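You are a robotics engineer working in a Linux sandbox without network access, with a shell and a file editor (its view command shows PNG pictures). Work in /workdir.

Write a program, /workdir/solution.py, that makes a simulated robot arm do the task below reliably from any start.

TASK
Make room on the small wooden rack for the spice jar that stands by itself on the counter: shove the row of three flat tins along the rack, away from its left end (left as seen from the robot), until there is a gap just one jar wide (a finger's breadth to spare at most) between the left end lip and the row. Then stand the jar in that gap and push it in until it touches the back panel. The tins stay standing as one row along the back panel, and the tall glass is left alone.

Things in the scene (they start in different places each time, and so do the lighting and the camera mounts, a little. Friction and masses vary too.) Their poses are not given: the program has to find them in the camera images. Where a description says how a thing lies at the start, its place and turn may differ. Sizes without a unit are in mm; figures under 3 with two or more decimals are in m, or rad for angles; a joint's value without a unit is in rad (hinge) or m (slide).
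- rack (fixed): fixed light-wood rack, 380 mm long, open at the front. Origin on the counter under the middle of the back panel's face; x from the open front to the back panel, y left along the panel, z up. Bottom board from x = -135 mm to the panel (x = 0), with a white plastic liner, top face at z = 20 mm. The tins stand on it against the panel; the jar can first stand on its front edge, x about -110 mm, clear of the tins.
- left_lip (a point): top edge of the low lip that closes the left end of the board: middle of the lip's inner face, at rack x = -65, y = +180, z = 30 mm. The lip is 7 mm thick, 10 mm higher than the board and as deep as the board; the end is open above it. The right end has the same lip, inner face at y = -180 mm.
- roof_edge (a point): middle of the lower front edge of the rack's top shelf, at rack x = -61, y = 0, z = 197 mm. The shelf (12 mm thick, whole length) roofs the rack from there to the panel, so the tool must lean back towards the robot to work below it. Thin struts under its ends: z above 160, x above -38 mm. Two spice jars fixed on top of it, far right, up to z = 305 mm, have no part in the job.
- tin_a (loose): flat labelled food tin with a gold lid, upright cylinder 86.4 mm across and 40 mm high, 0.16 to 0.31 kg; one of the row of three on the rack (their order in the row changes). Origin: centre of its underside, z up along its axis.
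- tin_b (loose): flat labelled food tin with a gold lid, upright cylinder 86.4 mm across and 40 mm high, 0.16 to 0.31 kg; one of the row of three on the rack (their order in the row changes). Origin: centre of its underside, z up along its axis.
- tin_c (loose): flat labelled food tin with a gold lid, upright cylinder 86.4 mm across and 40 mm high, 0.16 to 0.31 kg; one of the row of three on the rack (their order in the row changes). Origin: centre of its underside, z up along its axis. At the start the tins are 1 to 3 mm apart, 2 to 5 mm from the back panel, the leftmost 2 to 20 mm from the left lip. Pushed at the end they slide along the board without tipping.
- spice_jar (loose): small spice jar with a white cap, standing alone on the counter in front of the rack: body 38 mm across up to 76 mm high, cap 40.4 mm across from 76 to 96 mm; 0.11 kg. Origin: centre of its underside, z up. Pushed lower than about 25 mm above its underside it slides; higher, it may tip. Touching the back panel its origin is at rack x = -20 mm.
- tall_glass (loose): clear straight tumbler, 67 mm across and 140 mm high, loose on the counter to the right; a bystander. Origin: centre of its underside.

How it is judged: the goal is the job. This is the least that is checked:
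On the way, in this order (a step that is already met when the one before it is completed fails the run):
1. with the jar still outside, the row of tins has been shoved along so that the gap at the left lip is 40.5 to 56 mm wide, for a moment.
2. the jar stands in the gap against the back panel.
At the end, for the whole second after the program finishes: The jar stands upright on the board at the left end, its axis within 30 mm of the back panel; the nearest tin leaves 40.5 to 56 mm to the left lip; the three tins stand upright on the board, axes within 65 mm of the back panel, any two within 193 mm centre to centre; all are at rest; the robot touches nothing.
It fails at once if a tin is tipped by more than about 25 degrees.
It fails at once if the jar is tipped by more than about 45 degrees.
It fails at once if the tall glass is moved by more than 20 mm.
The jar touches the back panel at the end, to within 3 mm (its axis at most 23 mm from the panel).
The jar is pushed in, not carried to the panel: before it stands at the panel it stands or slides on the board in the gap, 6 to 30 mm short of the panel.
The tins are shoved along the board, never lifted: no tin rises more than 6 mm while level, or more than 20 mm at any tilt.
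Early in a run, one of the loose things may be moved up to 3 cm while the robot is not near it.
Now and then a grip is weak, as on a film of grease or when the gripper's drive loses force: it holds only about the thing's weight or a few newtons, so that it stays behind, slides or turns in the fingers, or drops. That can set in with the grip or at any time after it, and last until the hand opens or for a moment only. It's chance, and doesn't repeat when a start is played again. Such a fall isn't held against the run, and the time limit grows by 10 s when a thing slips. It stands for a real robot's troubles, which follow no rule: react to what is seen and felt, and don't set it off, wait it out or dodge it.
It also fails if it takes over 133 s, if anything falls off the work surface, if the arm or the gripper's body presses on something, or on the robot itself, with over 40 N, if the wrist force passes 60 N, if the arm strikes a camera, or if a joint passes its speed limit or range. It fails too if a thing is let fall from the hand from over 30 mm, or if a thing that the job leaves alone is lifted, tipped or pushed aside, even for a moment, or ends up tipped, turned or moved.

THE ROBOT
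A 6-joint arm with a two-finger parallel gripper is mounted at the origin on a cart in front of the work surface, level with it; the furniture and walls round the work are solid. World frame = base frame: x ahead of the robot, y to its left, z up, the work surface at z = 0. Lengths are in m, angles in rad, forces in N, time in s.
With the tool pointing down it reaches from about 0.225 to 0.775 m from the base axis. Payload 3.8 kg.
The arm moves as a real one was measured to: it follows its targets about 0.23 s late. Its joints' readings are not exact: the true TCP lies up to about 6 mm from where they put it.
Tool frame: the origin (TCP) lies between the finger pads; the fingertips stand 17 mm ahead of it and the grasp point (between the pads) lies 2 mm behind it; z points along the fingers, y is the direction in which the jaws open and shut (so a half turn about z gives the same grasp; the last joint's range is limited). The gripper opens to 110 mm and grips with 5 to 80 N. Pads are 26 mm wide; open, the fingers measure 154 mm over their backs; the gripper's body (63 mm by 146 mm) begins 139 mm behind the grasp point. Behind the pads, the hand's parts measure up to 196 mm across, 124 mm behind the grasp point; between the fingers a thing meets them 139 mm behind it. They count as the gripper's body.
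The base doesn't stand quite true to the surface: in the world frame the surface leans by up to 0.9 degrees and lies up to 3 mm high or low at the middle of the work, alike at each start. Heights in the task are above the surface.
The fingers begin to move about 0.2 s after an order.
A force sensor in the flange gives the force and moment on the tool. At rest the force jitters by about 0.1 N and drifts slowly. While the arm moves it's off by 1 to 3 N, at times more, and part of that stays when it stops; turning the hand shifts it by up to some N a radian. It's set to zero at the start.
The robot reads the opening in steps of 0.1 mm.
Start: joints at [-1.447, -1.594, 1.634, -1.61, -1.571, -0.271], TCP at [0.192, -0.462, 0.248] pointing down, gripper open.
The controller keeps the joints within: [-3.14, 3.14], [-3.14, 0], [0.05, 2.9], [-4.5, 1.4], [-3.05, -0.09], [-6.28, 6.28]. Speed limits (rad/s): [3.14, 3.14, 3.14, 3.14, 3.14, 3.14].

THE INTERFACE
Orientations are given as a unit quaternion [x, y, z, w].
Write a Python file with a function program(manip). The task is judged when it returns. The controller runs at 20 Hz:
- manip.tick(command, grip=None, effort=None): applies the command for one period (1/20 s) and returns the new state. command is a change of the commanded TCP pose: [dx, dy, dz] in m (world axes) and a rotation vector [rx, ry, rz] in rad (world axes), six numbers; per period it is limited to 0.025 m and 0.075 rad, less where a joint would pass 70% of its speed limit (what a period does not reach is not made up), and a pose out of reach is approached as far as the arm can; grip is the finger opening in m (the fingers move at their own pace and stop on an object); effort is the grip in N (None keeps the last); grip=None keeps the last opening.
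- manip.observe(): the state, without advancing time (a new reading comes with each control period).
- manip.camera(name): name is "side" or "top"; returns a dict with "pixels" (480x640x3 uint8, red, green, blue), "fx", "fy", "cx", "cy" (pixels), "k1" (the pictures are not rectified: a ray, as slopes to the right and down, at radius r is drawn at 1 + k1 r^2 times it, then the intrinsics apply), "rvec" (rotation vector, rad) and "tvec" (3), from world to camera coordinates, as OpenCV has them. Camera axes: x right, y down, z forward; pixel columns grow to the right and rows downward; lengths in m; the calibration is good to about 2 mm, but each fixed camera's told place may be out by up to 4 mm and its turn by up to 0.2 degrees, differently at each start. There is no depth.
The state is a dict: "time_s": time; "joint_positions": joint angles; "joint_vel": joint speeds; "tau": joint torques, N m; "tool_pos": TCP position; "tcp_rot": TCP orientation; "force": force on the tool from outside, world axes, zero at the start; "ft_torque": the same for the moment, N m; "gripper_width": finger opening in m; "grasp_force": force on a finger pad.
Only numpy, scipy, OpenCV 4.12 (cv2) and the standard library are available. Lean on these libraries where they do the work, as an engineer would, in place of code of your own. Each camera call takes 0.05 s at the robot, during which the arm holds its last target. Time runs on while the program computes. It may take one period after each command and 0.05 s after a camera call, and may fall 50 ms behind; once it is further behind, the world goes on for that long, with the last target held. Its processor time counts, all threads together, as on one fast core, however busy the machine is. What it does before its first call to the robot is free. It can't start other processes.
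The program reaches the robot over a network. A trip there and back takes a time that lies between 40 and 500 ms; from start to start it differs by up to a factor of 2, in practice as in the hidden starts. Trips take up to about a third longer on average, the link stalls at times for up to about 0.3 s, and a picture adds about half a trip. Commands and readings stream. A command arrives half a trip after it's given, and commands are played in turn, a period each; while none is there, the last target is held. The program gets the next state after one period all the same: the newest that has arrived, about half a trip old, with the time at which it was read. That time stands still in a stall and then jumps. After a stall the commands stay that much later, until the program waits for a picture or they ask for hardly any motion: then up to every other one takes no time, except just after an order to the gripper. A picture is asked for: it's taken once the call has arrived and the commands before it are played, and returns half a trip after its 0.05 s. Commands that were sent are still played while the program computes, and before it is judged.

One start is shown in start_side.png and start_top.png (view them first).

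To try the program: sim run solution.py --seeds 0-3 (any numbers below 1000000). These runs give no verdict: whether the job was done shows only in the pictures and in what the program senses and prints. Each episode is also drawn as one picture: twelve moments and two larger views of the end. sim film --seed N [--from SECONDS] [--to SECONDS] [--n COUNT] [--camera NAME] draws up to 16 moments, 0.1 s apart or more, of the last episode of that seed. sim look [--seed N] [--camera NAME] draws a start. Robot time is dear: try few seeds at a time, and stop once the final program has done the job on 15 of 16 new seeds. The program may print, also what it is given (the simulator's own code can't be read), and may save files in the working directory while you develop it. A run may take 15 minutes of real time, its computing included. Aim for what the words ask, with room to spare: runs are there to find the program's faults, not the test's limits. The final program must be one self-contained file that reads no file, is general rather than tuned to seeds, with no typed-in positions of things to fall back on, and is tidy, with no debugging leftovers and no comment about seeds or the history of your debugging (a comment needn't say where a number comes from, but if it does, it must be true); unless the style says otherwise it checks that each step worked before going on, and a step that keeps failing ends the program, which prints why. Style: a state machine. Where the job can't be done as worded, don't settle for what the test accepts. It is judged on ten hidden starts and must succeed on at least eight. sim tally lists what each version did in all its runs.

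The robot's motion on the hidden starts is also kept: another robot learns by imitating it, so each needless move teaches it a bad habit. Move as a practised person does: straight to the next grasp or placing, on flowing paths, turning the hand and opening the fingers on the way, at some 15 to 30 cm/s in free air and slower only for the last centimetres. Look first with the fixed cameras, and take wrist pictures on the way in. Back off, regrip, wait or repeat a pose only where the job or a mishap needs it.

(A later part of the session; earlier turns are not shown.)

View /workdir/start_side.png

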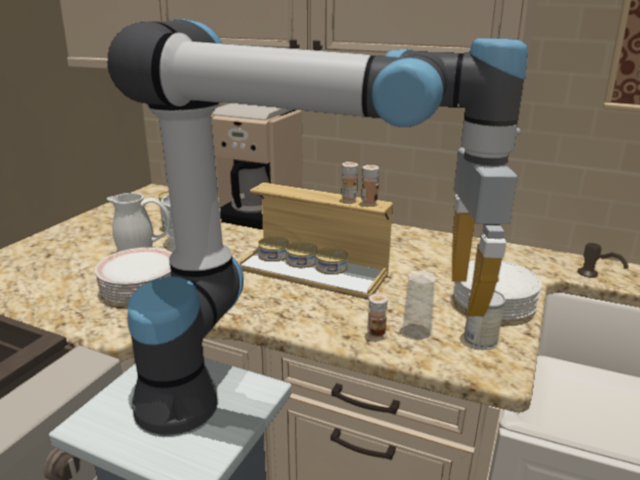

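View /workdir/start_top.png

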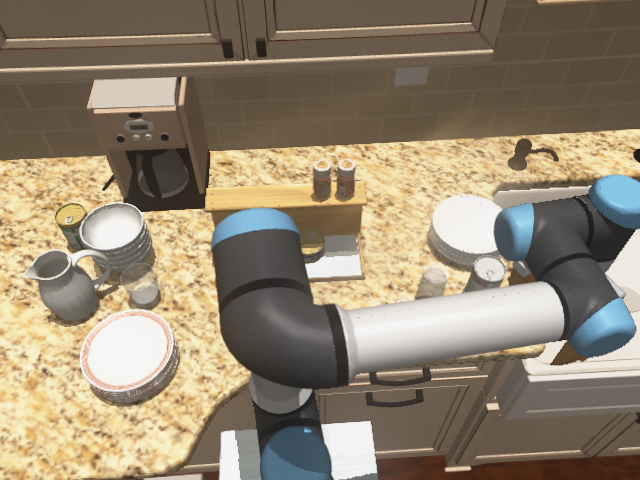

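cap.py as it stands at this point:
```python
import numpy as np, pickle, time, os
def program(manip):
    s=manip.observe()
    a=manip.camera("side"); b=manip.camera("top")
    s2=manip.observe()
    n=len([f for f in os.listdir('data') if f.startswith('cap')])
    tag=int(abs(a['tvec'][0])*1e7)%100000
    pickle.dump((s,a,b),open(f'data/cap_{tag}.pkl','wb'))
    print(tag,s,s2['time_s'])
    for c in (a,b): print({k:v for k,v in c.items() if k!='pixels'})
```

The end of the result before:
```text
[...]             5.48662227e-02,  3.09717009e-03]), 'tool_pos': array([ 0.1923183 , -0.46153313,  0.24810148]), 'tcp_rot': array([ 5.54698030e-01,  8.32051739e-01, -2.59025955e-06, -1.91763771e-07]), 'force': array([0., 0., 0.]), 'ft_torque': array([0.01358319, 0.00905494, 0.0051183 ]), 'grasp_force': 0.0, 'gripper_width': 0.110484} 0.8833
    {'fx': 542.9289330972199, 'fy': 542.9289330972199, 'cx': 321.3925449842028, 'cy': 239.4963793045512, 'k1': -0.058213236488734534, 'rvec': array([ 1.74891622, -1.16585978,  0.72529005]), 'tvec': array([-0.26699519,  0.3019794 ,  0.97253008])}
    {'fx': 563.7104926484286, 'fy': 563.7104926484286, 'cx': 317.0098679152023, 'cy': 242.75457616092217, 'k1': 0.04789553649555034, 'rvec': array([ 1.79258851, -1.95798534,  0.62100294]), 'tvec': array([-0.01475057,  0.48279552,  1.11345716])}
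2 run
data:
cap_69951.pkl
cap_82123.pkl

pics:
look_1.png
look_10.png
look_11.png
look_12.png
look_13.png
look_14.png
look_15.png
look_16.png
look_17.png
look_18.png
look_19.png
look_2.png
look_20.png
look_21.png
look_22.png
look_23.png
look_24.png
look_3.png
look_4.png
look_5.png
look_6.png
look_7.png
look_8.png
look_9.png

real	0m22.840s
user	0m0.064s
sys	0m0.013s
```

```bash
cd /workdir; mv data/cap_82123.pkl data/s0.pkl; mv data/cap_69951.pkl data/s1.pkl; sed -i '/print(tag/,$d' cap.py; echo '    print(tag,s2["time_s"])' >> cap.py; sim run cap.py --seeds 2-12 > cap.log; python3 - <<'E'
import re,os
t=open('cap.log').read()
for s,tag,tm in re.findall(r'seed (\d+):.*?printed:\s+(\d+) (\S+)',t,re.S):
    os.rename(f'data/cap_{tag}.pkl',f'data/s{s}.pkl'); print(s,tm)
import pickle,cv2,numpy as np
s,a,b=pickle.load(open('data/s0.pkl','rb'))
for c in a,b:
    R=cv2.Rodrigues(c['rvec'])[0]; print(-R.T@c['tvec'],R[2])
cv2.imwrite('z.png',np.vstack([cv2.resize(a['pixels'][150:350,220:460,::-1],None,fx=5,fy=5,interpolation=cv2.INTER_CUBIC)]))
s,a,b=pickle.load(open('data/s4.pkl','rb'))
cv2.imwrite('z2.png',np.vstack([cv2.resize(b['pixels'][140:340,230:470,::-1],None,fx=5,fy=5,interpolation=cv2.INTER_CUBIC)]))
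E
```

View /workdir/z.png

View /workdir/z2.png

```text
2 1.225
3 0.85
4 1.175
5 1.475
6 1.4083
7 1.4833
8 1.6
9 1.4583
10 1.4333
11 0.9583
12 0.825
[-0.59869607 -0.54198654  0.67223513] [ 0.84003769  0.35865565 -0.4070661 ]
[-0.25326055  0.01510308  1.19027247] [ 0.59386711 -0.04165984 -0.80348386]
```

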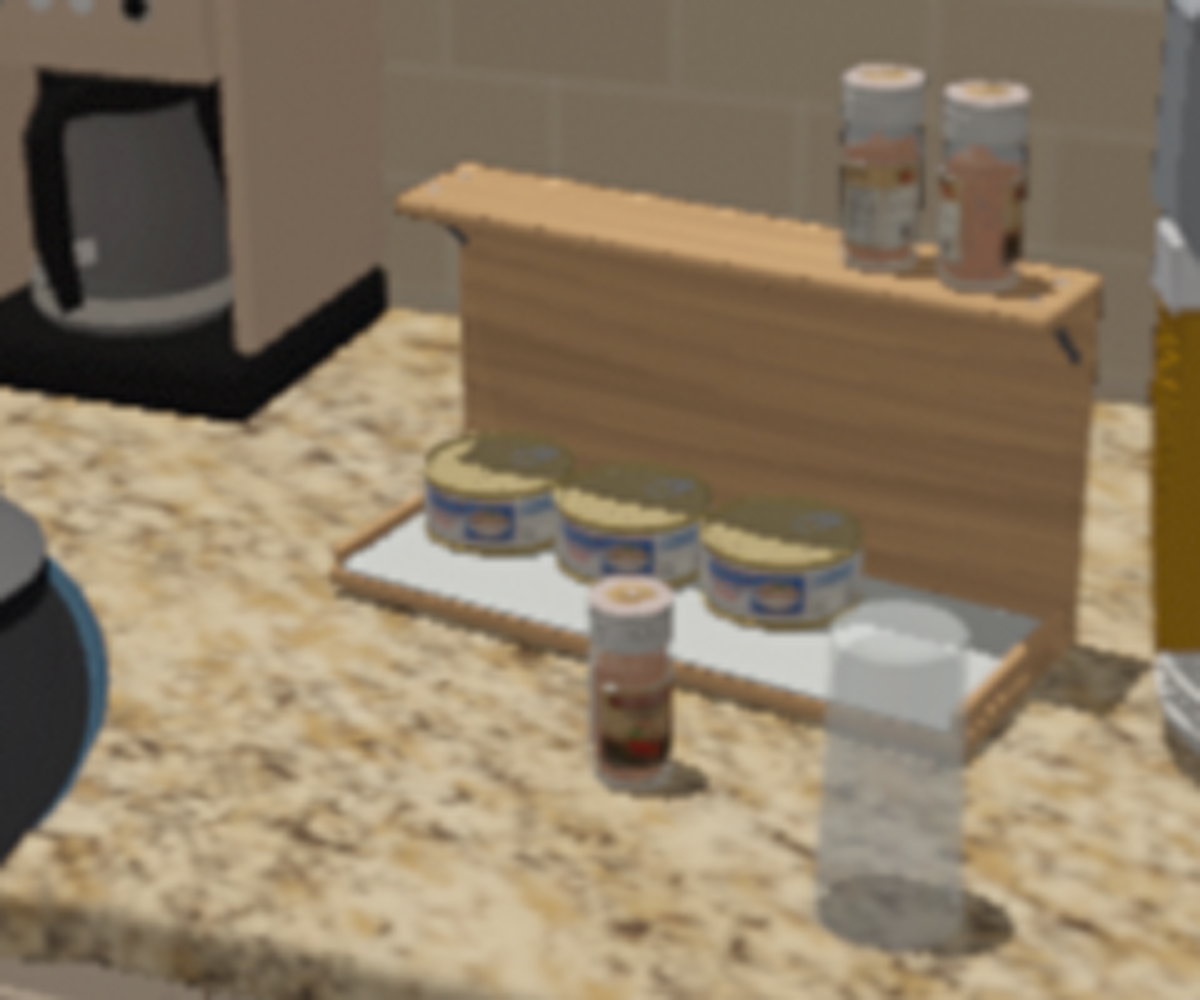

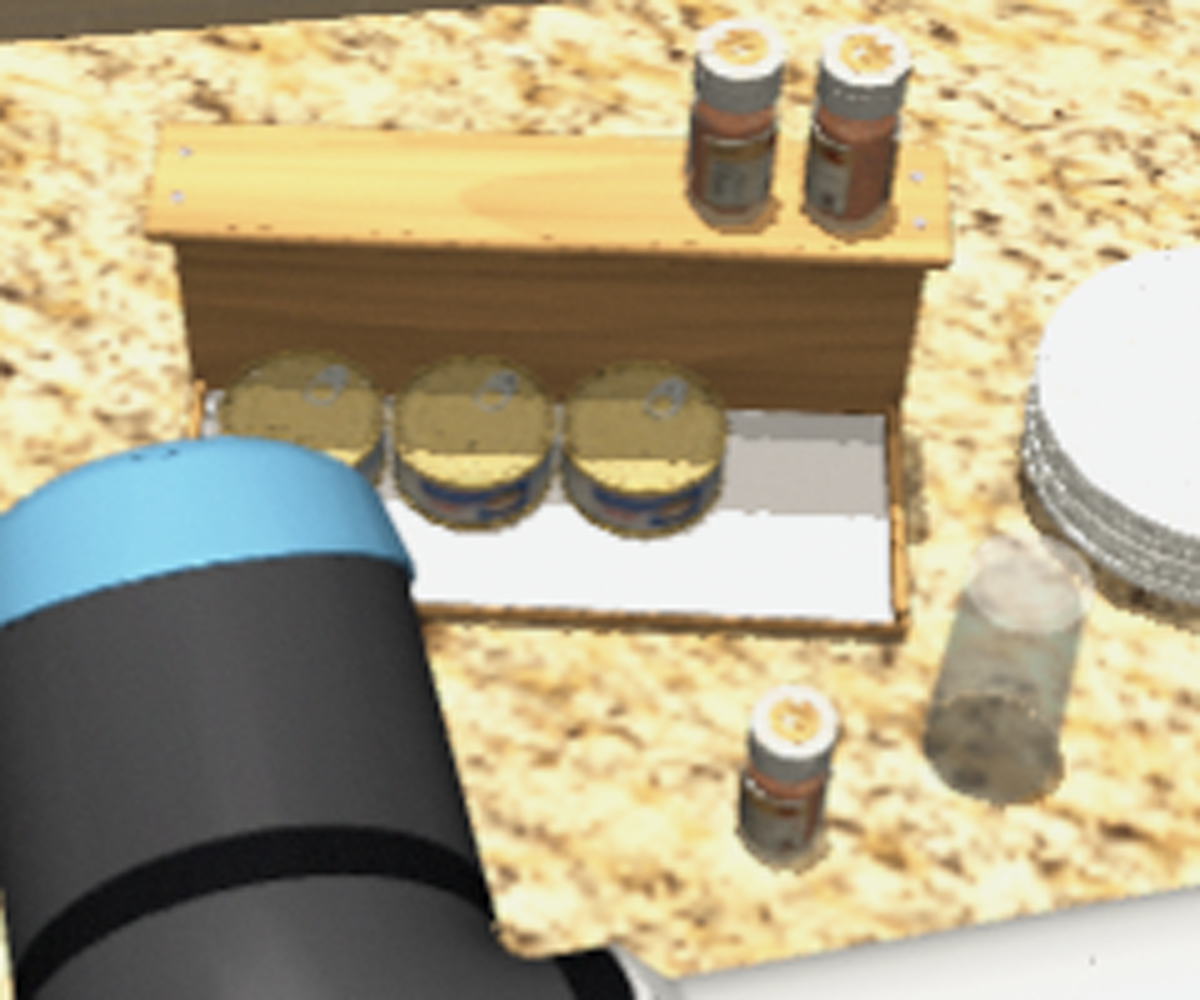

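```bash
cd /workdir; cat > t0.py <<'E'
import pickle,cv2,numpy as np
from scipy.optimize import least_squares
def proj(c,P):
    R=cv2.Rodrigues(c['rvec'])[0]; q=P@R.T+c['tvec']; s=q[...,:2]/q[...,2:]
    s=s*(1+c['k1']*(s**2).sum(-1,keepdims=True)); return s*[c['fx'],c['fy']]+[c['cx'],c['cy']]
def back(c,uv,z):
    return least_squares(lambda p:proj(c,np.array([p[0],p[1],z]))-uv,[.5,0]).x
s,a,b=pickle.load(open('data/s4.pkl','rb'))
f=lambda u,v:np.array([230+(u+.5)/5-.5,140+(v+.5)/5-.5])
for n,u,v,z in [('shelf FL',146,232,.209),('FR',951,262,.209),('BR',946,148,.209),('BL',162,124,.209),('liner FR',893,622,.02),('liner BR',884,414,.02),('liner F',420,602,.02),('jar',795,722,.096),('glass',995,745,0),('tin',645,428,.06)]:
    print(n,back(b,f(u,v),z).round(4))
def fk(q):
    d=[.1625,0,0,.1333,.0997,.0996];A=[0,-.425,-.3922,0,0,0];al=[np.pi/2,0,0,np.pi/2,-np.pi/2,0]
    T=np.diag([-1.,-1,1,1])
    for i in range(6):
        c,s_=np.cos(q[i]),np.sin(q[i]);ca,sa=np.cos(al[i]),np.sin(al[i])
        T=T@np.array([[c,-s_*ca,s_*sa,A[i]*c],[s_,c*ca,-c*sa,A[i]*s_],[0,sa,ca,d[i]],[0,0,0,1]])
    return T
from scipy.spatial.transform import Rotation as Ro
print(fk(s['joint_positions']).round(4),s['tool_pos'],Ro.from_quat(s['tcp_rot']).as_matrix().round(3))
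cv2.imwrite('z.png',cv2.resize(a['pixels'][120:340,420:540,::-1],None,fx=5,fy=5,interpolation=cv2.INTER_CUBIC))
E
python3 t0.py
```

View /workdir/z.png

```text
shelf FL [0.6487 0.0619]
FR [ 0.5939 -0.3067]
BR [ 0.6653 -0.3186]
BL [0.7177 0.0521]
liner FR [ 0.5239 -0.2902]
liner BR [ 0.6554 -0.3103]
liner F [ 0.5585 -0.0561]
jar [ 0.4233 -0.2165]
glass [ 0.4601 -0.3312]
tin [ 0.6271 -0.1774]
[[-0.9231 -0.3846 -0.      0.1916]
 [-0.3846  0.9231  0.     -0.4615]
 [ 0.      0.     -1.      0.4723]
 [ 0.      0.      0.      1.    ]] [ 0.19231782 -0.46152927  0.24810028] [[-0.385  0.923 -0.   ]
 [ 0.923  0.385  0.   ]
 [ 0.    -0.    -1.   ]]
```

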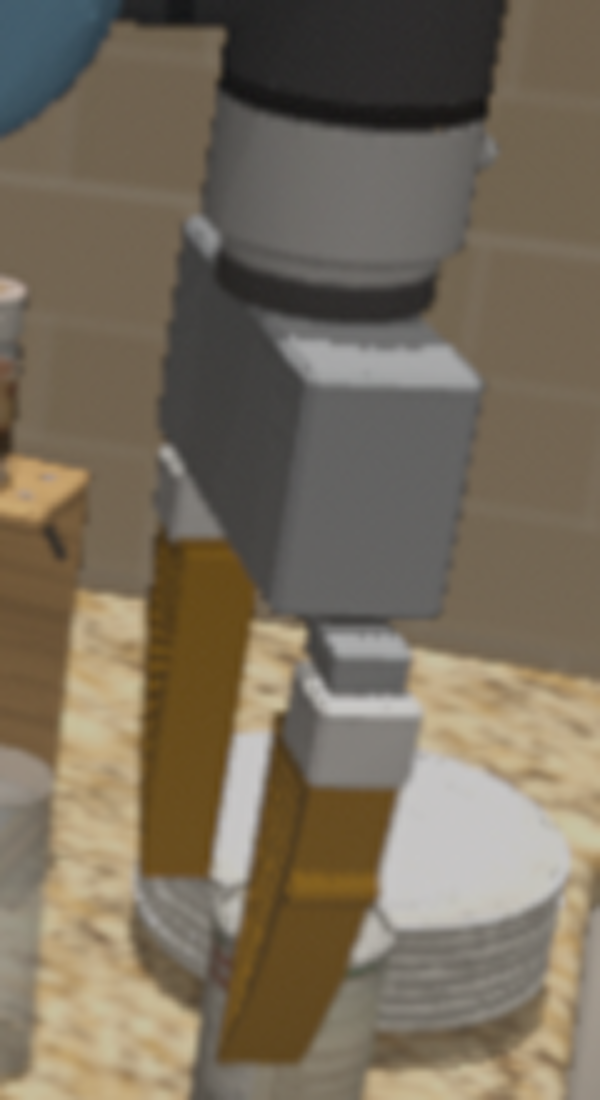

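```bash
cd /workdir; cat > t1.py <<'E'
import pickle,cv2,numpy as np
def proj(c,P):
    R=cv2.Rodrigues(c['rvec'])[0]; q=P@R.T+c['tvec']; s=q[...,:2]/q[...,2:]
    s=s*(1+c['k1']*(s**2).sum(-1,keepdims=True)); return s*[c['fx'],c['fy']]+[c['cx'],c['cy']]
rows=[]
for sd in (1,6,10,11):
    s,a,b=pickle.load(open(f'data/s{sd}.pkl','rb'))
    r=[]
    for c,sl in((a,np.s_[150:350,210:450]),(b,np.s_[140:340,190:430])):
        p=c['pixels'][sl].astype(np.float32)
        y=(p[...,0]-p[...,2])/(p.sum(-1)+10)
        g=(p[...,0]-p[...,1])/(p.sum(-1)+10)
        r+=[np.clip(y*700+40,0,255),np.clip(g*1400+60,0,255)]
    rows.append(np.hstack(r))
cv2.imwrite('z.png',cv2.resize(np.vstack(rows).astype(np.uint8),None,fx=2,fy=2,interpolation=cv2.INTER_CUBIC))
E
python3 t1.py
```

View /workdir/z.png

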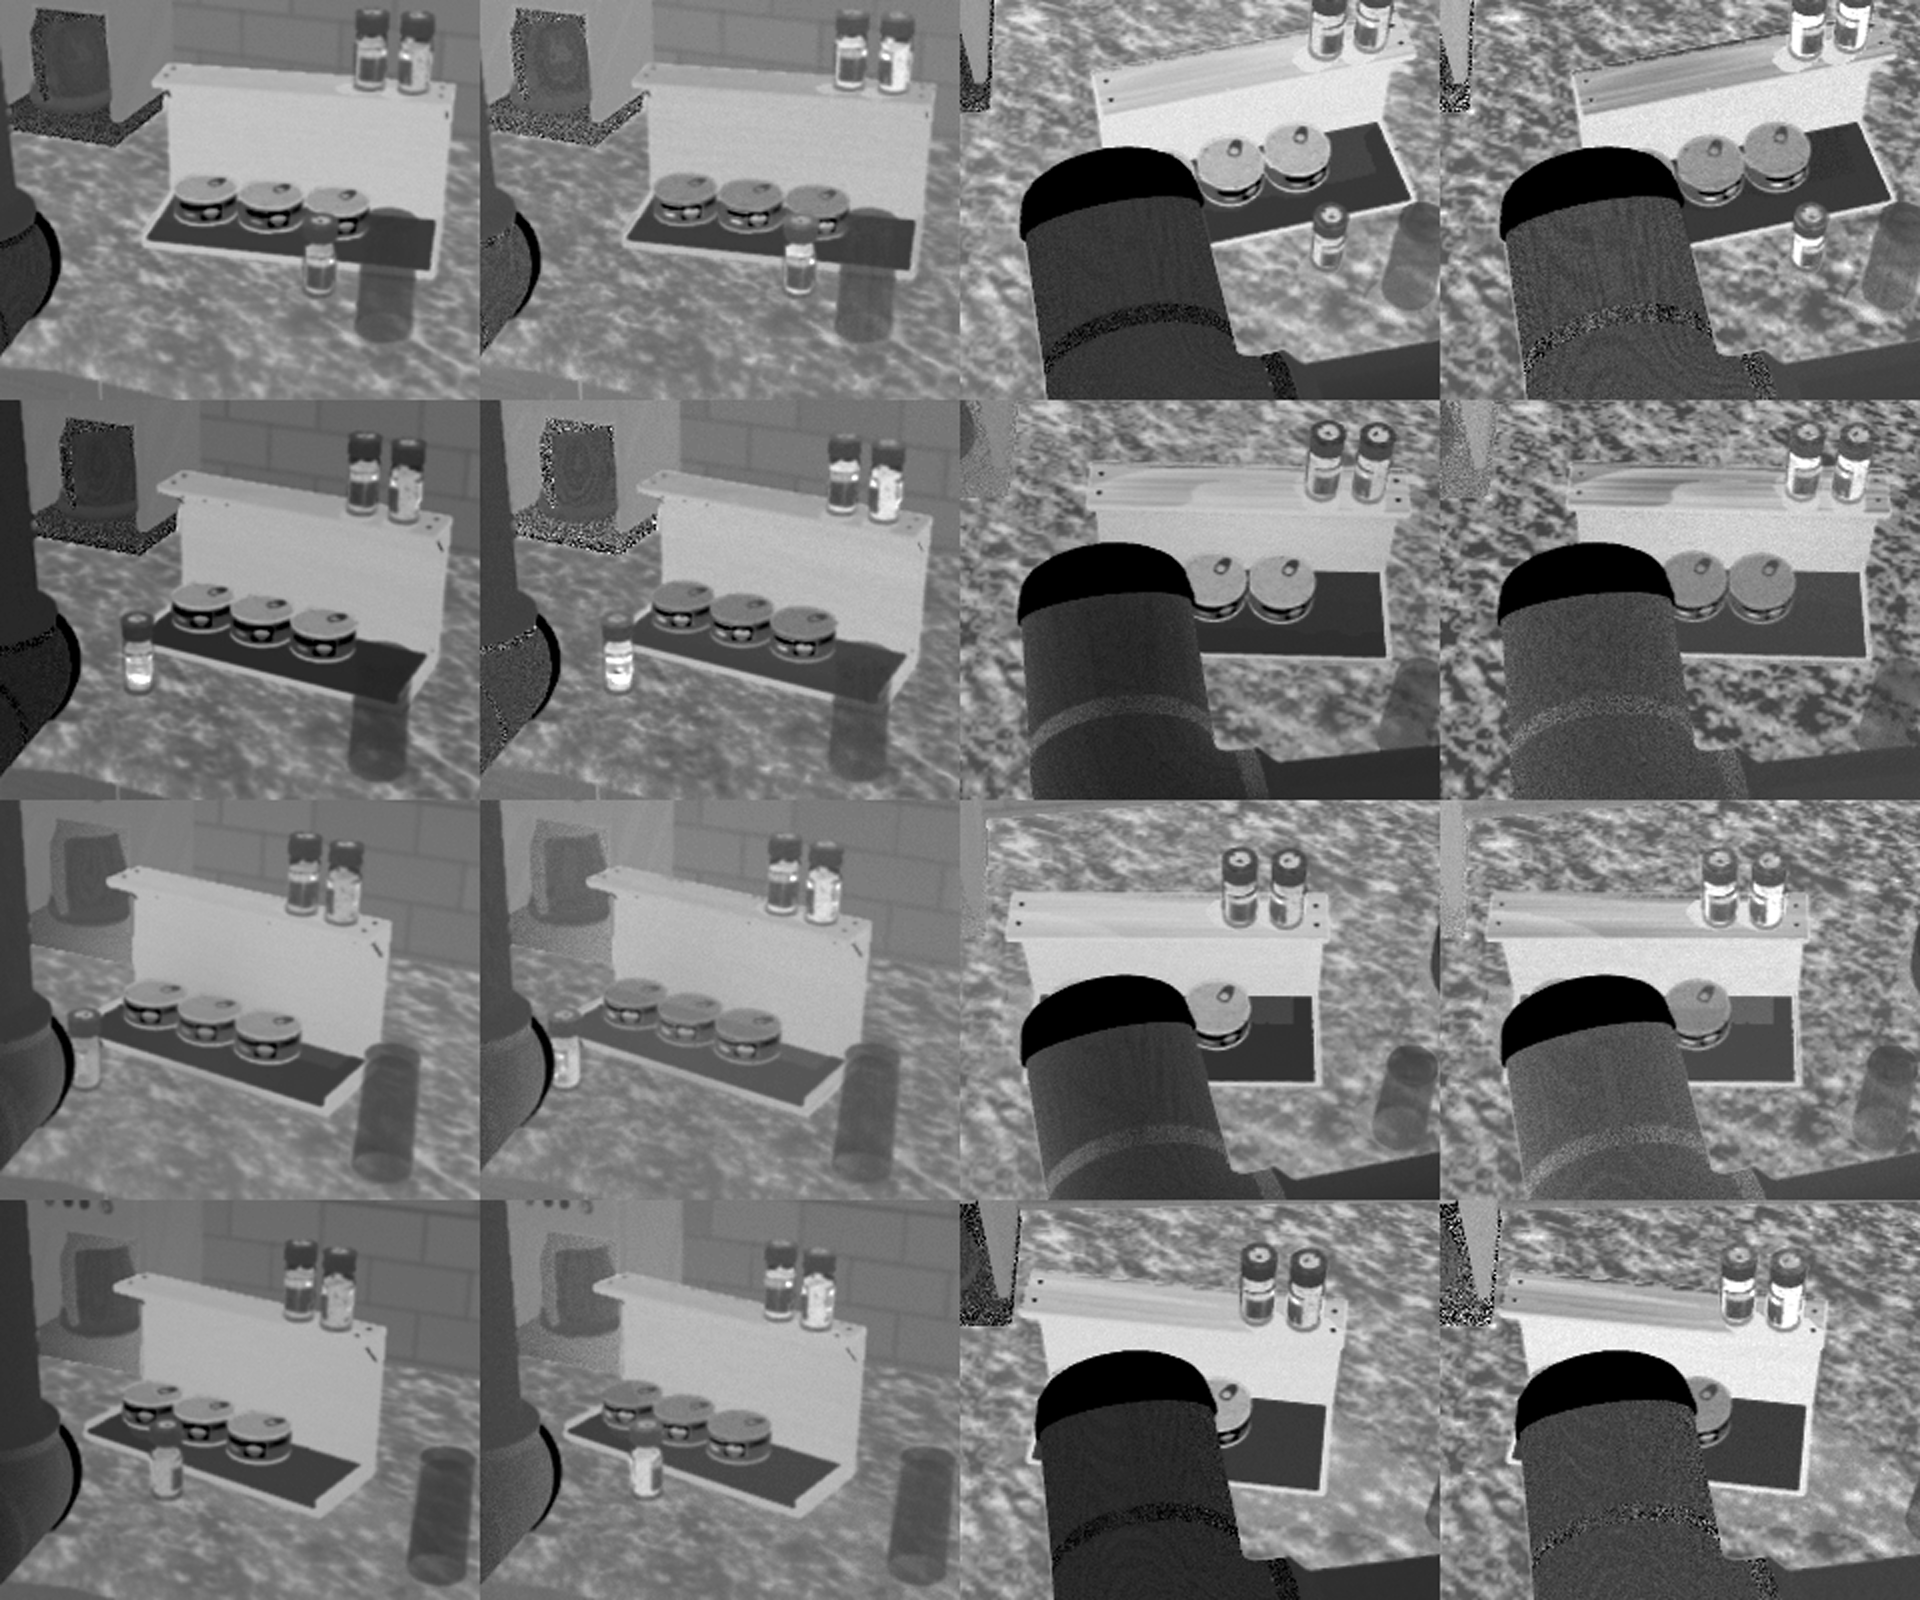

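```bash
cd /workdir; cat > vis.py <<'E'
import cv2
import numpy as np
from scipy.optimize import least_squares
from scipy.spatial.transform import Rotation

MM = 1e-3
cv2.setNumThreads(1)

class Frame:
    """A rigid frame: `rot` and `origin` place its points in the parent frame."""
    def __init__(self, origin, rot):
        self.origin, self.rot = np.asarray(origin, float), rot
    def out(self, points):
        return np.asarray(points) @ self.rot.T + self.origin
    def into(self, points):
        return (np.asarray(points) - self.origin) @ self.rot

def rack_frame(pose):
    return Frame(pose[:3], Rotation.from_euler("zyx", pose[3:6]).as_matrix())

class View:
    def __init__(self, shot, shift=np.zeros(3)):
        self.rgb = shot["pixels"].astype(np.float32)
        self.warmth = warmth(self.rgb)
        self.rot = cv2.Rodrigues(np.asarray(shot["rvec"], float))[0]
        self.tvec = np.asarray(shot["tvec"], float)
        self.focal = np.array([shot["fx"], shot["fy"]])
        self.centre = np.array([shot["cx"], shot["cy"]])
        self.k1 = shot["k1"]
        self.shift = shift
    @property
    def eye(self):
        return -self.rot.T @ self.tvec - self.shift
    def project(self, points):
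        ray = (points + self.shift) @ self.rot.T + self.tvec
        slope = ray[..., :2] / ray[..., 2:]
        r2 = slope[..., :1] ** 2 + slope[..., 1:] ** 2
        return slope * (1 + self.k1 * r2) * self.focal + self.centre

def warmth(rgb):
    return (rgb[..., 0] - rgb[..., 2]) / (rgb[..., 0] + rgb[..., 1] + rgb[..., 2] + 10)

def sample(image, pixels):
    return cv2.remap(image, pixels.astype(np.float32), None, cv2.INTER_LINEAR, borderMode=cv2.BORDER_REPLICATE)

def block(xs, ys, zs):
    return np.stack(np.meshgrid(xs, ys, zs, indexing="ij"), -1).reshape(-1, 3).astype(float)

def span(half, step):
    n = round(half / step)
    return np.arange(-n, n + 1) * step

def match(values, expected):
    v = values - values.mean(-1, keepdims=True)
    e = expected - expected.mean()
    return v @ e / (np.linalg.norm(v, axis=-1) * np.linalg.norm(e) + 1e-9)

def find_edges(view, points, warm_points, tangents, reach, contrast=0.03):
    """for each model point look across the edge"""
    at = view.project(points)
    along = view.project(points + tangents * MM) - at
    along /= np.linalg.norm(along, axis=1, keepdims=True)
    normal = along[:, ::-1] * [1, -1]
    normal *= np.sign(np.sum((view.project(warm_points) - at) * normal, 1))[:, None]
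    steps = span(reach + 1, 0.5)
    line = at[:, None] + steps[:, None] * normal[:, None]
    rgb = sum(sample(view.rgb, line + s * along[:, None]) for s in (-1, 0, 1)) / 3
    w = warmth(rgb)
    rise = w[:, 4:] - w[:, :-4]
    rows = np.arange(len(at))
    k = np.argmax(rise * (1 - 0.3 * (steps[2:-2] / reach) ** 2), 1)
    level = (w[rows, k] + w[rows, k + 4]) / 2
    linear = rgb[..., 0] - rgb[..., 2] - level[:, None] * rgb.sum(-1)
    slope = np.maximum(np.diff(linear, axis=1), 0)
    middle = (steps[1:] + steps[:-1]) / 2
    weight = slope ** 2 * (abs(middle - steps[k + 2][:, None]) < 1.6)
    offset = (weight @ middle) / (weight.sum(1) + 1e-9)
    good = (rise[rows, k] > contrast) & (k > 0) & (k < rise.shape[1] - 1)
    return at + offset[:, None] * normal, normal, good

def segments(table, step=8):
    pts, warm, tan, ids = [], [], [], []
    for i,(a, b, inward) in enumerate(table):
        a, b = np.array(a, float), np.array(b, float)
        length = np.linalg.norm(b - a)
        p = np.linspace(a, b, max(3, int(length / step)))
        pts.append(p); warm.append(p + inward); tan.append(np.tile((b - a) / length, (len(p), 1))); ids+= [i]*len(p)
    return np.vstack(pts) * MM, np.vstack(warm) * MM, np.vstack(tan), np.array(ids)

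def rack_edges(eye, D):
    L,T,LF,BZ,LB,PL,LI=D
    right_seen = eye[1] < -0.187
    lip = 30 if eye[1] < -0.18 else 20
    return segments([
        ((T, 180, 209), (T, -50, 209), (0, 0, -1)),
        ((-55, L, 209), (5, L, 209), (0, -1, 0)),
        ((0, PL, 75), (0, PL, 155), (0, -1, 0)),
        ((T * right_seen, -PL, 40), (T * right_seen, -PL, 160), (0, 1, 0)),
        ((LF, 170, 20), (LF, -170, 20), (-1, 0, 0)),
        ((-135, 170, BZ), (-135, -170, BZ), (0, 0, 1)),
        ((-122, LI, 20), (-85, LI, 20), (0, 1, 0)),
        ((-125, 187, 30), (-70, 187, 30), (0, -1, 0)),
        ((LB, -115, 20), (LB, -160, 20), (0, 0, 1)),
        ((-120, -(LI if lip==20 else 180), lip), (-15, -(LI if lip==20 else 180), lip), (0, -1, 0)),
    ])
DIM=[187,11,-130,5,0,187,180]

def coarse_rack(view):
    wood = np.vstack([block([0], span(170, 34), [95, 130, 165]), block([-25], [170,100, 30, -40], [209])])
    liner = np.vstack([block([-112], span(160, 32), [20]), block([-80, -40], [-150], [20])])
    around = np.vstack([block([0], [-215, 215], [80, 120, 160]), block([0], [170, 100, 30, -40], [235]),
                        block([-165], span(160, 40), [0])])
    points = np.vstack([wood, liner, around]) * MM
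    expected = np.r_[np.ones(len(wood)), np.zeros(len(liner)), np.full(len(around), 0.45)]
    image = cv2.GaussianBlur(view.warmth, (0, 0), 2)
    best = np.array([0.62, 0, 0])
    for half, step in (((0.16, 0.3, 0.5), (0.02, 0.02, 0.1)), ((0.03, 0.03, 0.12), (0.005, 0.005, 0.03))):
        places = block(best[0] + span(half[0], step[0]), best[1] + span(half[1], step[1]), [0])
        yaws = best[2] + span(half[2], step[2])
        scores = np.array([match(sample(image, view.project(
            places[:, None] + Rotation.from_euler("z", yaw).apply(points))), expected) for yaw in yaws])
        i, j = np.unravel_index(scores.argmax(), scores.shape)
        best = np.r_[places[j, :2], yaws[i]]
    return best, scores.max()

def fit_rack(views, D=DIM):
    (x, y, yaw), score = coarse_rack(views[0])
    state = np.r_[x, y, 0, yaw, np.zeros(8)]
    spread = np.r_[1, 1, 0.002, 1, 0.008, 0.008, np.full(6, 0.003)]
    start = state.copy()
    for reach, used in ((6, 1), (3,1), (6, 2), (3, 2), (2, 2)):
        rack = rack_frame(state)
        found = []
        for i, view in enumerate(views[:used]):
            view.shift = state[6 + 3 * i:9 + 3 * i]
            p, w, t, ids = rack_edges(rack.into(view.eye), D)
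            pix, n, good = find_edges(view, rack.out(p), rack.out(w), t @ rack.rot.T, reach)
            found.append((p[good], pix[good], n[good], ids[good]))
        def misfit(s):
            rack = rack_frame(s)
            out = []
            for i, (p, pix, n, _) in enumerate(found):
                views[i].shift = s[6 + 3 * i:9 + 3 * i]
                out.append(np.sum((views[i].project(rack.out(p)) - pix) * n, 1))
            e = np.concatenate(out)
            c=reach/6
            return np.r_[c*np.sign(e)*np.sqrt(np.log1p((e/c)**2)), (s - start) / spread]
        state = least_squares(misfit, state, x_scale=0.003, method="lm", max_nfev=8*13).x
    misfit(state)
    return state, found, score
E
cat > t2.py <<'E'
from vis import *
import pickle,time
np.set_printoptions(precision=1,suppress=True,linewidth=200)
ims=[];res={}
for sd in range(13):
    s,a,b=pickle.load(open(f'data/s{sd}.pkl','rb'))
    t=time.process_time();V=[View(a),View(b)];st,found,sc=fit_rack(V);t=time.process_time()-t
    print(sd,'%.2f %.2f'%(t,sc),st[:3]*1e3,np.degrees(st[3:6]),st[6:]*1e3)
    rack=rack_frame(st)
    for i,(p,pix,n,ids) in enumerate(found):
        e=np.sum((V[i].project(rack.out(p))-pix)*n,1)
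        for k in set(ids): res.setdefault((i,k),[]).append(np.median(e[ids==k]))
    if sd in(1,4,10):
        row=[]
        for i,v in enumerate(V):
            c=v.project(rack.out([-.05,0,.1])).astype(int);o=c-[100,80]
            im=cv2.resize(v.rgb[o[1]:o[1]+160,o[0]:o[0]+200,::-1].astype(np.uint8),None,fx=4,fy=4,interpolation=cv2.INTER_CUBIC)
            for q in v.project(rack.out(rack_edges(rack.into(v.eye),DIM)[0])): cv2.circle(im,tuple(((q-o+.5)*4-.5).round().astype(int)),1,(255,0,0),-1)
            for q in found[i][1]: cv2.circle(im,tuple(((q-o+.5)*4-.5).round().astype(int)),1,(0,0,255),-1)
            row.append(im)
        ims.append(np.hstack(row))
for k in sorted(res): print(k,'%.2f'%np.median(res[k]),np.array(res[k]))
cv2.imwrite('z.png',np.vstack(ims))
E
OMP_NUM_THREADS=1 python3 t2.py
```

View /workdir/z.png

```text
0 0.54 0.97 [ 687.9 -136.4   -1.5] [-9.8 -0.4 -0.3] [-1.8  0.5 -4.   1.8 -0.5  0.6]
1 0.40 0.98 [ 664.5 -121.1   -0.6] [ 9.5 -0.5  0. ] [ 0.3 -4.5  0.3 -0.4  4.5 -1.7]
2 0.63 0.99 [646.1 -80.4   0.9] [-7.9 -0.2 -0.2] [ 0.   1.6  1.6 -0.  -1.6  0.3]
3 0.61 0.98 [641.3 -34.9   0.8] [ 1.7 -0.1 -0.2] [-1.9 -1.2 -0.8  1.9  1.2  2.7]
4 0.49 0.98 [ 678.5 -134.     0.7] [-9.4  0.1 -0.5] [ 0.1 -1.9 -1.1 -0.1  1.9  2.6]
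5 0.61 0.96 [610.3   9.9   1.2] [-4.4 -0.1 -0.1] [ 0.4 -0.7  2.6 -0.4  0.7  0.2]
6 0.59 0.97 [ 633.7 -102.4    1.6] [-2.2 -0.4 -0.1] [-1.1 -0.8  2.7  1.1  0.8  0.9]
7 0.62 0.98 [621.2 -79.4   0.5] [-5.  -0.1 -0.3] [-0.2 -0.2 -0.4  0.2  0.2  1.6]
8 0.55 0.98 [ 601.  -104.2    0.3] [ 6.1 -0.4 -0.1] [-0.6 -2.8  0.9  0.6  2.8 -0.1]
9 0.91 0.97 [588.7  16.7   0.1] [ 6.2  0.  -0.3] [-1.6  1.1 -2.9  1.6 -1.1  3. ]
10 0.46 0.99 [627.4 -31.2   0.9] [-7.4  0.  -0.2] [-2.1  0.4 -1.2  2.1 -0.4  3.2]
11 0.46 0.99 [632.9 -20.4   1.8] [-9.8 -0.  -0.3] [ 0.7 -0.2  3.  -0.7  0.2  1.1]
12 0.23 0.95 [573.4  48.2   0.5] [-6.5 -0.4 -0.1] [-2.6  0.3 -0.3  2.6 -0.3  1.4]
(0, np.int64(0)) 0.06 [ 0.   0.2  0.   0.   0.   0.1  0.2  0.1  0.1 -0.1 -0.   0.1  0.1]
(0, np.int64(1)) 0.05 [ 0.  -0.   0.2  0.  -0.1  0.1 -0.   0.   0.1  0.6  0.1  0.1 -0.2]
(0, np.int64(2)) -0.04 [-0.2 -0.3 -0.1  0.7 -0.   0.4 -0.7 -0.4 -0.1 -0.   0.   0.2  0.2]
(0, np.int64(3)) 0.17 [-0.   0.6  0.1  0.2  0.3  0.1  0.2 -0.   0.4  0.1  0.2  0.2  0.2]
(0, np.int64(4)) -0.49 [-0.9 -0.3 -1.3 -0.7 -0.4 -1.1 -0.5 -1.4 -0.4 -1.5 -0.5 -0.3 -0.4]
(0, np.int64(5)) -0.76 [-0.7 -1.6 -0.5 -0.5 -1.5 -0.3 -1.6 -0.2 -1.3 -0.8 -1.4 -1.6 -0.7]
(0, np.int64(6)) -0.26 [-0.6 -0.2 -0.4 -0.1 -0.6 -0.3  0.5 -0.7 -0.4  1.9 -0.1 -0. ]
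(0, np.int64(7)) -0.47 [-0.4 -0.2 -0.5 -1.2 -0.5 -1.  -0.7 -0.7 -0.8  0.1  0.1 -0.2]
(0, np.int64(8)) -0.22 [ 0.2 -0.1  0.3 -0.4 -0.6 -0.2 -1.3  0.4 -0.2  0.7 -0.6 -0.8 -0.8]
(0, np.int64(9)) 0.17 [ 0.2  0.2  0.3  0.2  0.2 -0.   0.2  0.1  0.1  0.   0.3  0.7  0.2]
(1, np.int64(0)) 0.02 [-0.3 -0.1 -0.3  0.2  0.4  0.  -0.4 -0.2  0.2  0.9  0.1  0.1 -0.3]
(1, np.int64(1)) 1.42 [1.4 2.2 1.4 1.6 0.2 0.8 2.  1.4 2.1 0.9 0.1 0.3 0.9]
(1, np.int64(2)) 0.29 [0.7 1.7 0.1 1.1 0.4 0.1 0.9 0.3 2.4 0.1 0.  0.1 0.1]
(1, np.int64(3)) 0.48 [ 0.5 -0.2  0.8  0.3  0.3  0.4  0.1  0.5 -0.2  0.5  0.8  0.5  1.1]
(1, np.int64(4)) -0.04 [ 0.2 -0.   0.  -1.1 -0.6 -0.3  0.1 -0.  -0.1  0.1 -1.  -0.7  0.1]
(1, np.int64(5)) -0.80 [-1.5 -1.5 -1.3 -0.4 -0.7 -0.4  0.5 -0.9 -1.2  0.5 -0.8 -1.5 -0.4]
(1, np.int64(6)) -0.12 [ 0.4  0.3 -0.6 -0.2 -0.1]
(1, np.int64(7)) -0.22 [ 0.   0.7 -0.2 -0.4  0.2 -1.3 -1.1 -0.3]
(1, np.int64(8)) -0.67 [-0.9 -0.4 -0.8  0.3 -0.3 -0.2 -0.8 -1.  -0.7 -0.9  0.1 -0.  -1. ]
(1, np.int64(9)) 0.04 [ 0.1 -0.1 -0.   0.1  0.   0.2 -0.   0.  -0.  -0.1  0.   0.1  0.1]
```

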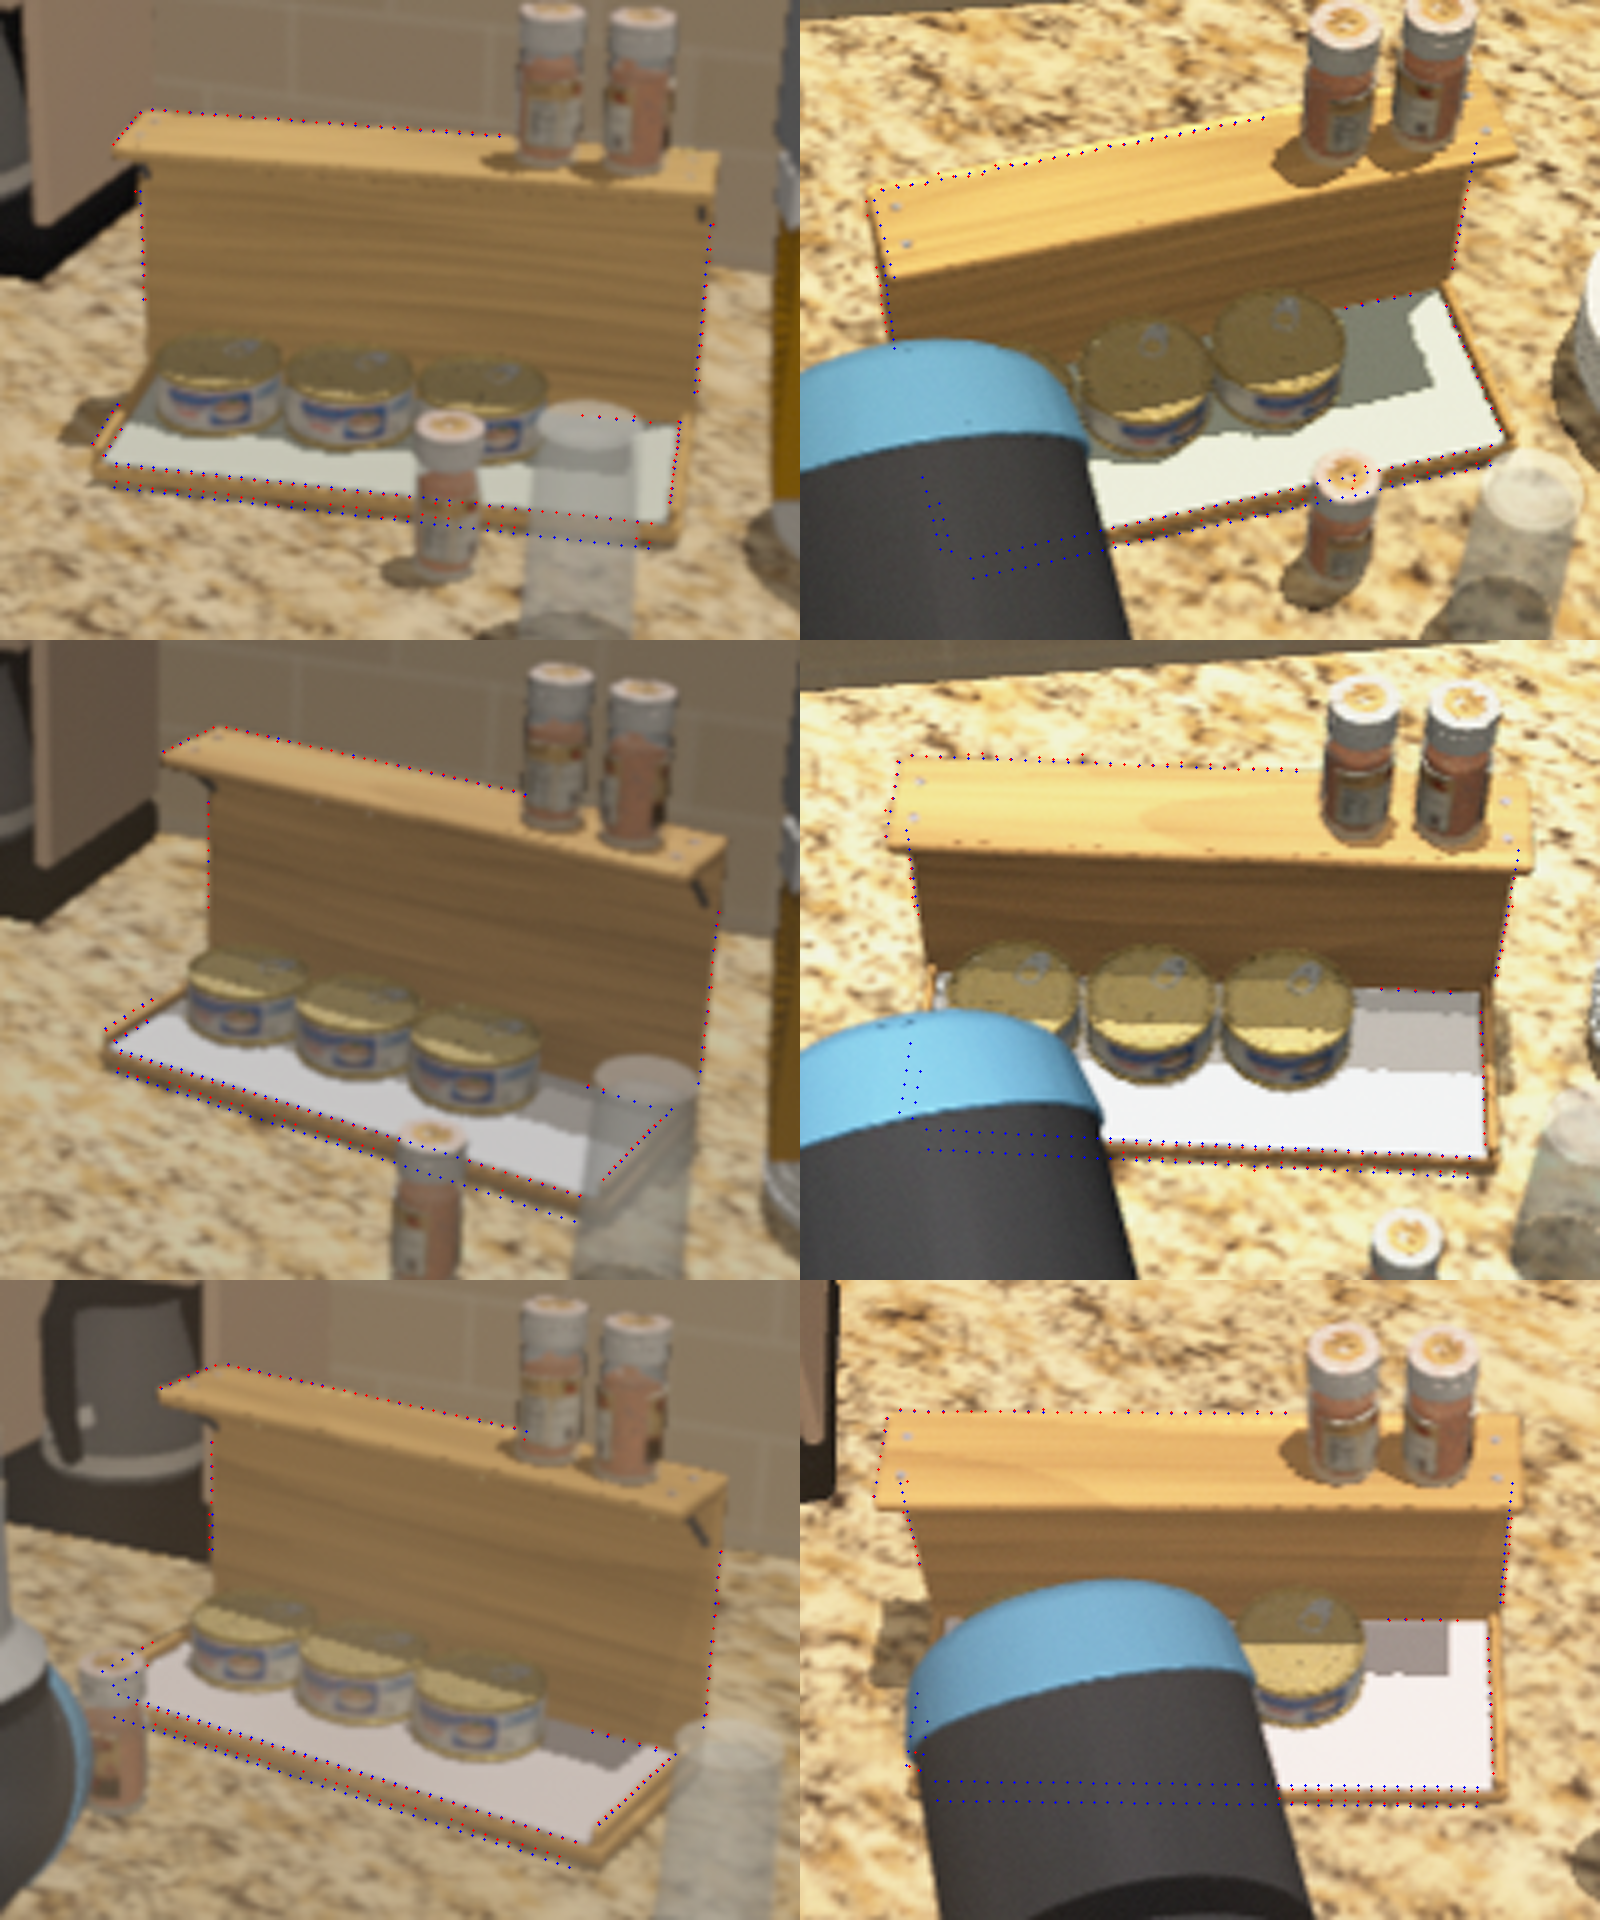

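```bash
cd /workdir; python3 - <<'E'
s=open('vis.py').read()
s=s.replace("(0, PL, 155)","(0, PL, 125)").replace("-PL, 160)","-PL, 125)").replace("DIM=[187,11,-130,5,0,187,180]","DIM=[188,11,-128,9,0,187,180]").replace("ids[good]))","ids[good]));GOOD[i]=good").replace("def fit_rack","GOOD={}\ndef fit_rack").replace("c=reach/6","c=reach/4")
open('vis.py','w').write(s)
E
cat > t3.py <<'E'
from vis import *
import vis,pickle,time
np.set_printoptions(precision=1,suppress=True,linewidth=200)
D=np.array(DIM,float)
for it in range(2):
    data=[]
    for sd in range(13):
        s,a,b=pickle.load(open(f'data/s{sd}.pkl','rb'))
        V=[View(a),View(b)];st,found,sc=fit_rack(V,D);data.append((V,st,found,dict(GOOD),[rack_frame(st).into(v.eye) for v in V]))
    def f(x):
        D=x[:7];out=[]
        for k,(V,st,found,G,eye) in enumerate(data):
            s=x[9+k*10:19+k*10]*1e-3; rack=rack_frame(np.r_[s[:4],x[7:9]*1e-3])
            for i in (0,1):
                V[i].shift=s[4+3*i:7+3*i];p=rack_edges(eye[i],D)[0][G[i]]
                e=np.sum((V[i].project(rack.out(p))-found[i][1])*found[i][2],1)
                out.append(.5*np.sign(e)*np.sqrt(np.log1p((e/.5)**2)))
            out.append(s[4:]/.006)
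        return np.concatenate(out)
    x0=np.r_[D,0,0,np.concatenate([np.r_[d[1][:4],d[1][6:]]*1e3 for d in data])]
    r=least_squares(f,x0,max_nfev=12);D=r.x[:7];print(D,np.degrees(r.x[7:9]*1e-3).round(2).tolist());print(r.x[9:].reshape(-1,10))
res={}
for k,(V,st,found,G,eye) in enumerate(data):
    s=r.x[9+k*10:19+k*10]*1e-3; rack=rack_frame(np.r_[s[:4],r.x[7:9]*1e-3])
    for i in (0,1):
        V[i].shift=s[4+3*i:7+3*i];p=rack_edges(eye[i],D)[0][G[i]];ids=found[i][3]
        e=np.sum((V[i].project(rack.out(p))-found[i][1])*found[i][2],1)
        for k in set(ids): res.setdefault((i,int(k)),[]).append(np.median(e[ids==k]))
for k in sorted(res): print(k,'%.2f'%np.median(res[k]),np.array(res[k]))
E
OMP_NUM_THREADS=1 python3 t3.py
```

```text
[ 187.9   11.3 -132.4    9.1   -1.4  188.   180. ] [-1.07, -0.73]
[[ 690.7 -137.    -4.4 -171.1   -4.5    1.2   -0.5    4.5   -1.2    0.5]
 [ 668.4 -121.4   -2.7  152.3   -0.5   -5.     2.4    0.5    5.    -2.4]
 [ 644.9  -81.6    5.6 -150.    -2.3    1.2   -0.8    2.3   -1.2    0.8]
 [ 639.   -35.5    5.9   21.8   -1.4   -2.3   -3.6    1.4    2.3    3.6]
 [ 683.2 -133.2    1.7 -159.9    3.7   -1.2   -3.8   -3.7    1.2    3.8]
 [ 609.4    8.2    4.1  -83.    -2.8   -1.7    2.5    2.8    1.7   -2.5]
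 [ 636.2 -102.9    4.5  -46.4   -1.2   -1.2    0.5    1.2    1.2   -0.5]
 [ 621.2  -80.5    2.5  -94.3   -3.5   -0.6   -0.4    3.5    0.6    0.4]
 [ 602.6 -104.2    2.7   95.7   -0.1   -3.8   -1.     0.1    3.8    1. ]
 [ 590.1   15.3    1.5   93.2   -5.3    0.4   -2.7    5.3   -0.4    2.7]
 [ 629.8  -31.8    3.1 -136.    -0.4    1.    -3.2    0.4   -1.     3.2]
 [ 637.9  -20.     3.1 -173.2    2.4    1.     1.1   -2.4   -1.    -1.1]
 [ 576.1   47.4    1.3 -118.2   -3.3    0.2   -0.5    3.3   -0.2    0.5]]
[ 188.2   12.3 -133.1    8.9   -1.2  188.   179.7] [-0.56, -0.63]
[[ 689.6 -136.6   -3.5 -169.5   -3.5    1.1   -2.3    3.5   -1.1    2.3]
 [ 671.2 -122.3   -6.9  156.5   -2.6   -3.5    5.4    2.6    3.5   -5.4]
 [ 643.9  -81.2    6.7 -150.5   -1.1    1.3   -3.     1.1   -1.3    3. ]
 [ 639.4  -35.     4.3   28.6   -1.1   -1.7   -3.2    1.1    1.7    3.2]
 [ 684.3 -133.1   -0.4 -155.8    3.3   -0.6   -2.8   -3.3    0.6    2.8]
 [ 609.8    8.7    3.1  -79.9   -2.5   -1.2    2.3    2.5    1.2   -2.3]
 [ 635.  -102.5    6.6  -48.     0.1   -1.3   -2.6   -0.1    1.3    2.6]
 [ 622.   -80.3    0.1  -88.2   -3.8    0.     0.9    3.8   -0.    -0.9]
 [ 601.8 -103.7    3.7   97.1    1.2   -3.8   -3.1   -1.2    3.8    3.1]
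 [ 590.    15.6    1.5   92.9   -4.9    0.7   -3.7    4.9   -0.7    3.7]
 [ 630.2  -31.4    1.3 -130.5   -0.5    1.4   -2.4    0.5   -1.4    2.4]
 [ 637.8  -19.6    2.3 -170.1    2.8    1.4    0.9   -2.8   -1.4   -0.9]
 [ 575.3   47.5    3.1 -118.6   -1.7    0.9   -3.6    1.7   -0.9    3.6]]
(0, 0) 0.02 [ 0.1  0.1  0.   0.1 -0.   0.1  0.   0.2 -0.   0.  -0.1 -0.1  0. ]
(0, 1) -0.06 [-0.1 -0.1 -0.1 -0.2 -0.1 -0.2  0.  -0.2  0.1  0.5  0.2 -0.  -0. ]
(0, 2) -0.16 [-0.8 -0.2 -0.5  0.1 -0.2  0.1 -0.5 -0.9 -0.1 -0.2  0.5  0.1  0. ]
(0, 3) -0.15 [-0.2  0.2 -0.1 -0.2 -0.1 -0.3 -0.3 -0.2 -0.  -0.2 -0.   0.1 -0.2]
(0, 4) -0.03 [-0.  -0.  -0.   0.1 -0.1  0.  -0.1 -0.   0.  -0.1  0.  -0.  -0.1]
(0, 5) -0.02 [ 0.  -0.   0.1  0.3 -0.1  0.2 -0.2  0.2  0.1 -0.2 -0.1 -0.1 -0.2]
(0, 6) -0.74 [-1.  -0.8 -0.7 -0.6 -1.1 -0.9 -0.2 -1.3 -1.   1.  -0.5 -0.4]
(0, 7) -0.17 [-0.1  0.3 -0.4 -0.8 -0.1 -0.8 -0.7 -0.3 -0.2  0.6  0.5  0.1]
(0, 8) -0.09 [ 0.1  0.2 -0.2 -0.1 -0.  -0.3 -1.1  0.1  0.1  0.2 -0.1 -0.2 -0.4]
(0, 9) -0.05 [-0.   0.1  0.  -0.   0.  -0.1 -0.1  0.1 -0.1 -0.2 -0.1 -0.  -0.2]
(1, 0) 0.11 [-1.1 -0.6  0.1  0.2  0.2 -0.4  0.  -0.5  0.3 -0.   0.1  0.1  0.3]
(1, 1) -0.01 [ 0.7  2.4  0.3 -0.  -0.1  0.  -0.   1.  -0.1 -0.  -0.2 -0.1 -0.3]
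(1, 2) 0.07 [ 0.3  1.8 -0.1  0.   0.2  0.1  0.   0.3  0.2 -0.  -0.1 -0. ]
(1, 3) 0.12 [ 0.5 -0.1  0.  -0.1  0.1  0.1 -0.   0.3 -0.2  0.1  0.1  0.1  0.4]
(1, 4) 0.03 [ 0.2  0.1  0.   0.   0.   0.3 -0.2  0.3  0.  -0.1 -0.1 -0.1 -0.1]
(1, 5) 0.17 [ 0.  -0.1  0.2  0.2  0.3  0.7 -0.4 -0.   0.5 -0.4  0.2 -0.2  0.2]
(1, 6) -0.21 [-0.   0.3 -1.4 -0.8 -0.2]
(1, 7) -0.49 [-1.  -0.5 -0.5 -0.1  0.1 -0.8 -0.6 -0.5]
(1, 8) 0.08 [-0.2 -0.3  0.   0.2  0.2  0.   0.2 -0.6  0.1  0.2  0.1  0.2  0.1]
(1, 9) 0.04 [-0.  -0.2  0.1  0.   0.1  0.1 -0.  -0.1 -0.1  0.   0.2  0.1  0.4]
```

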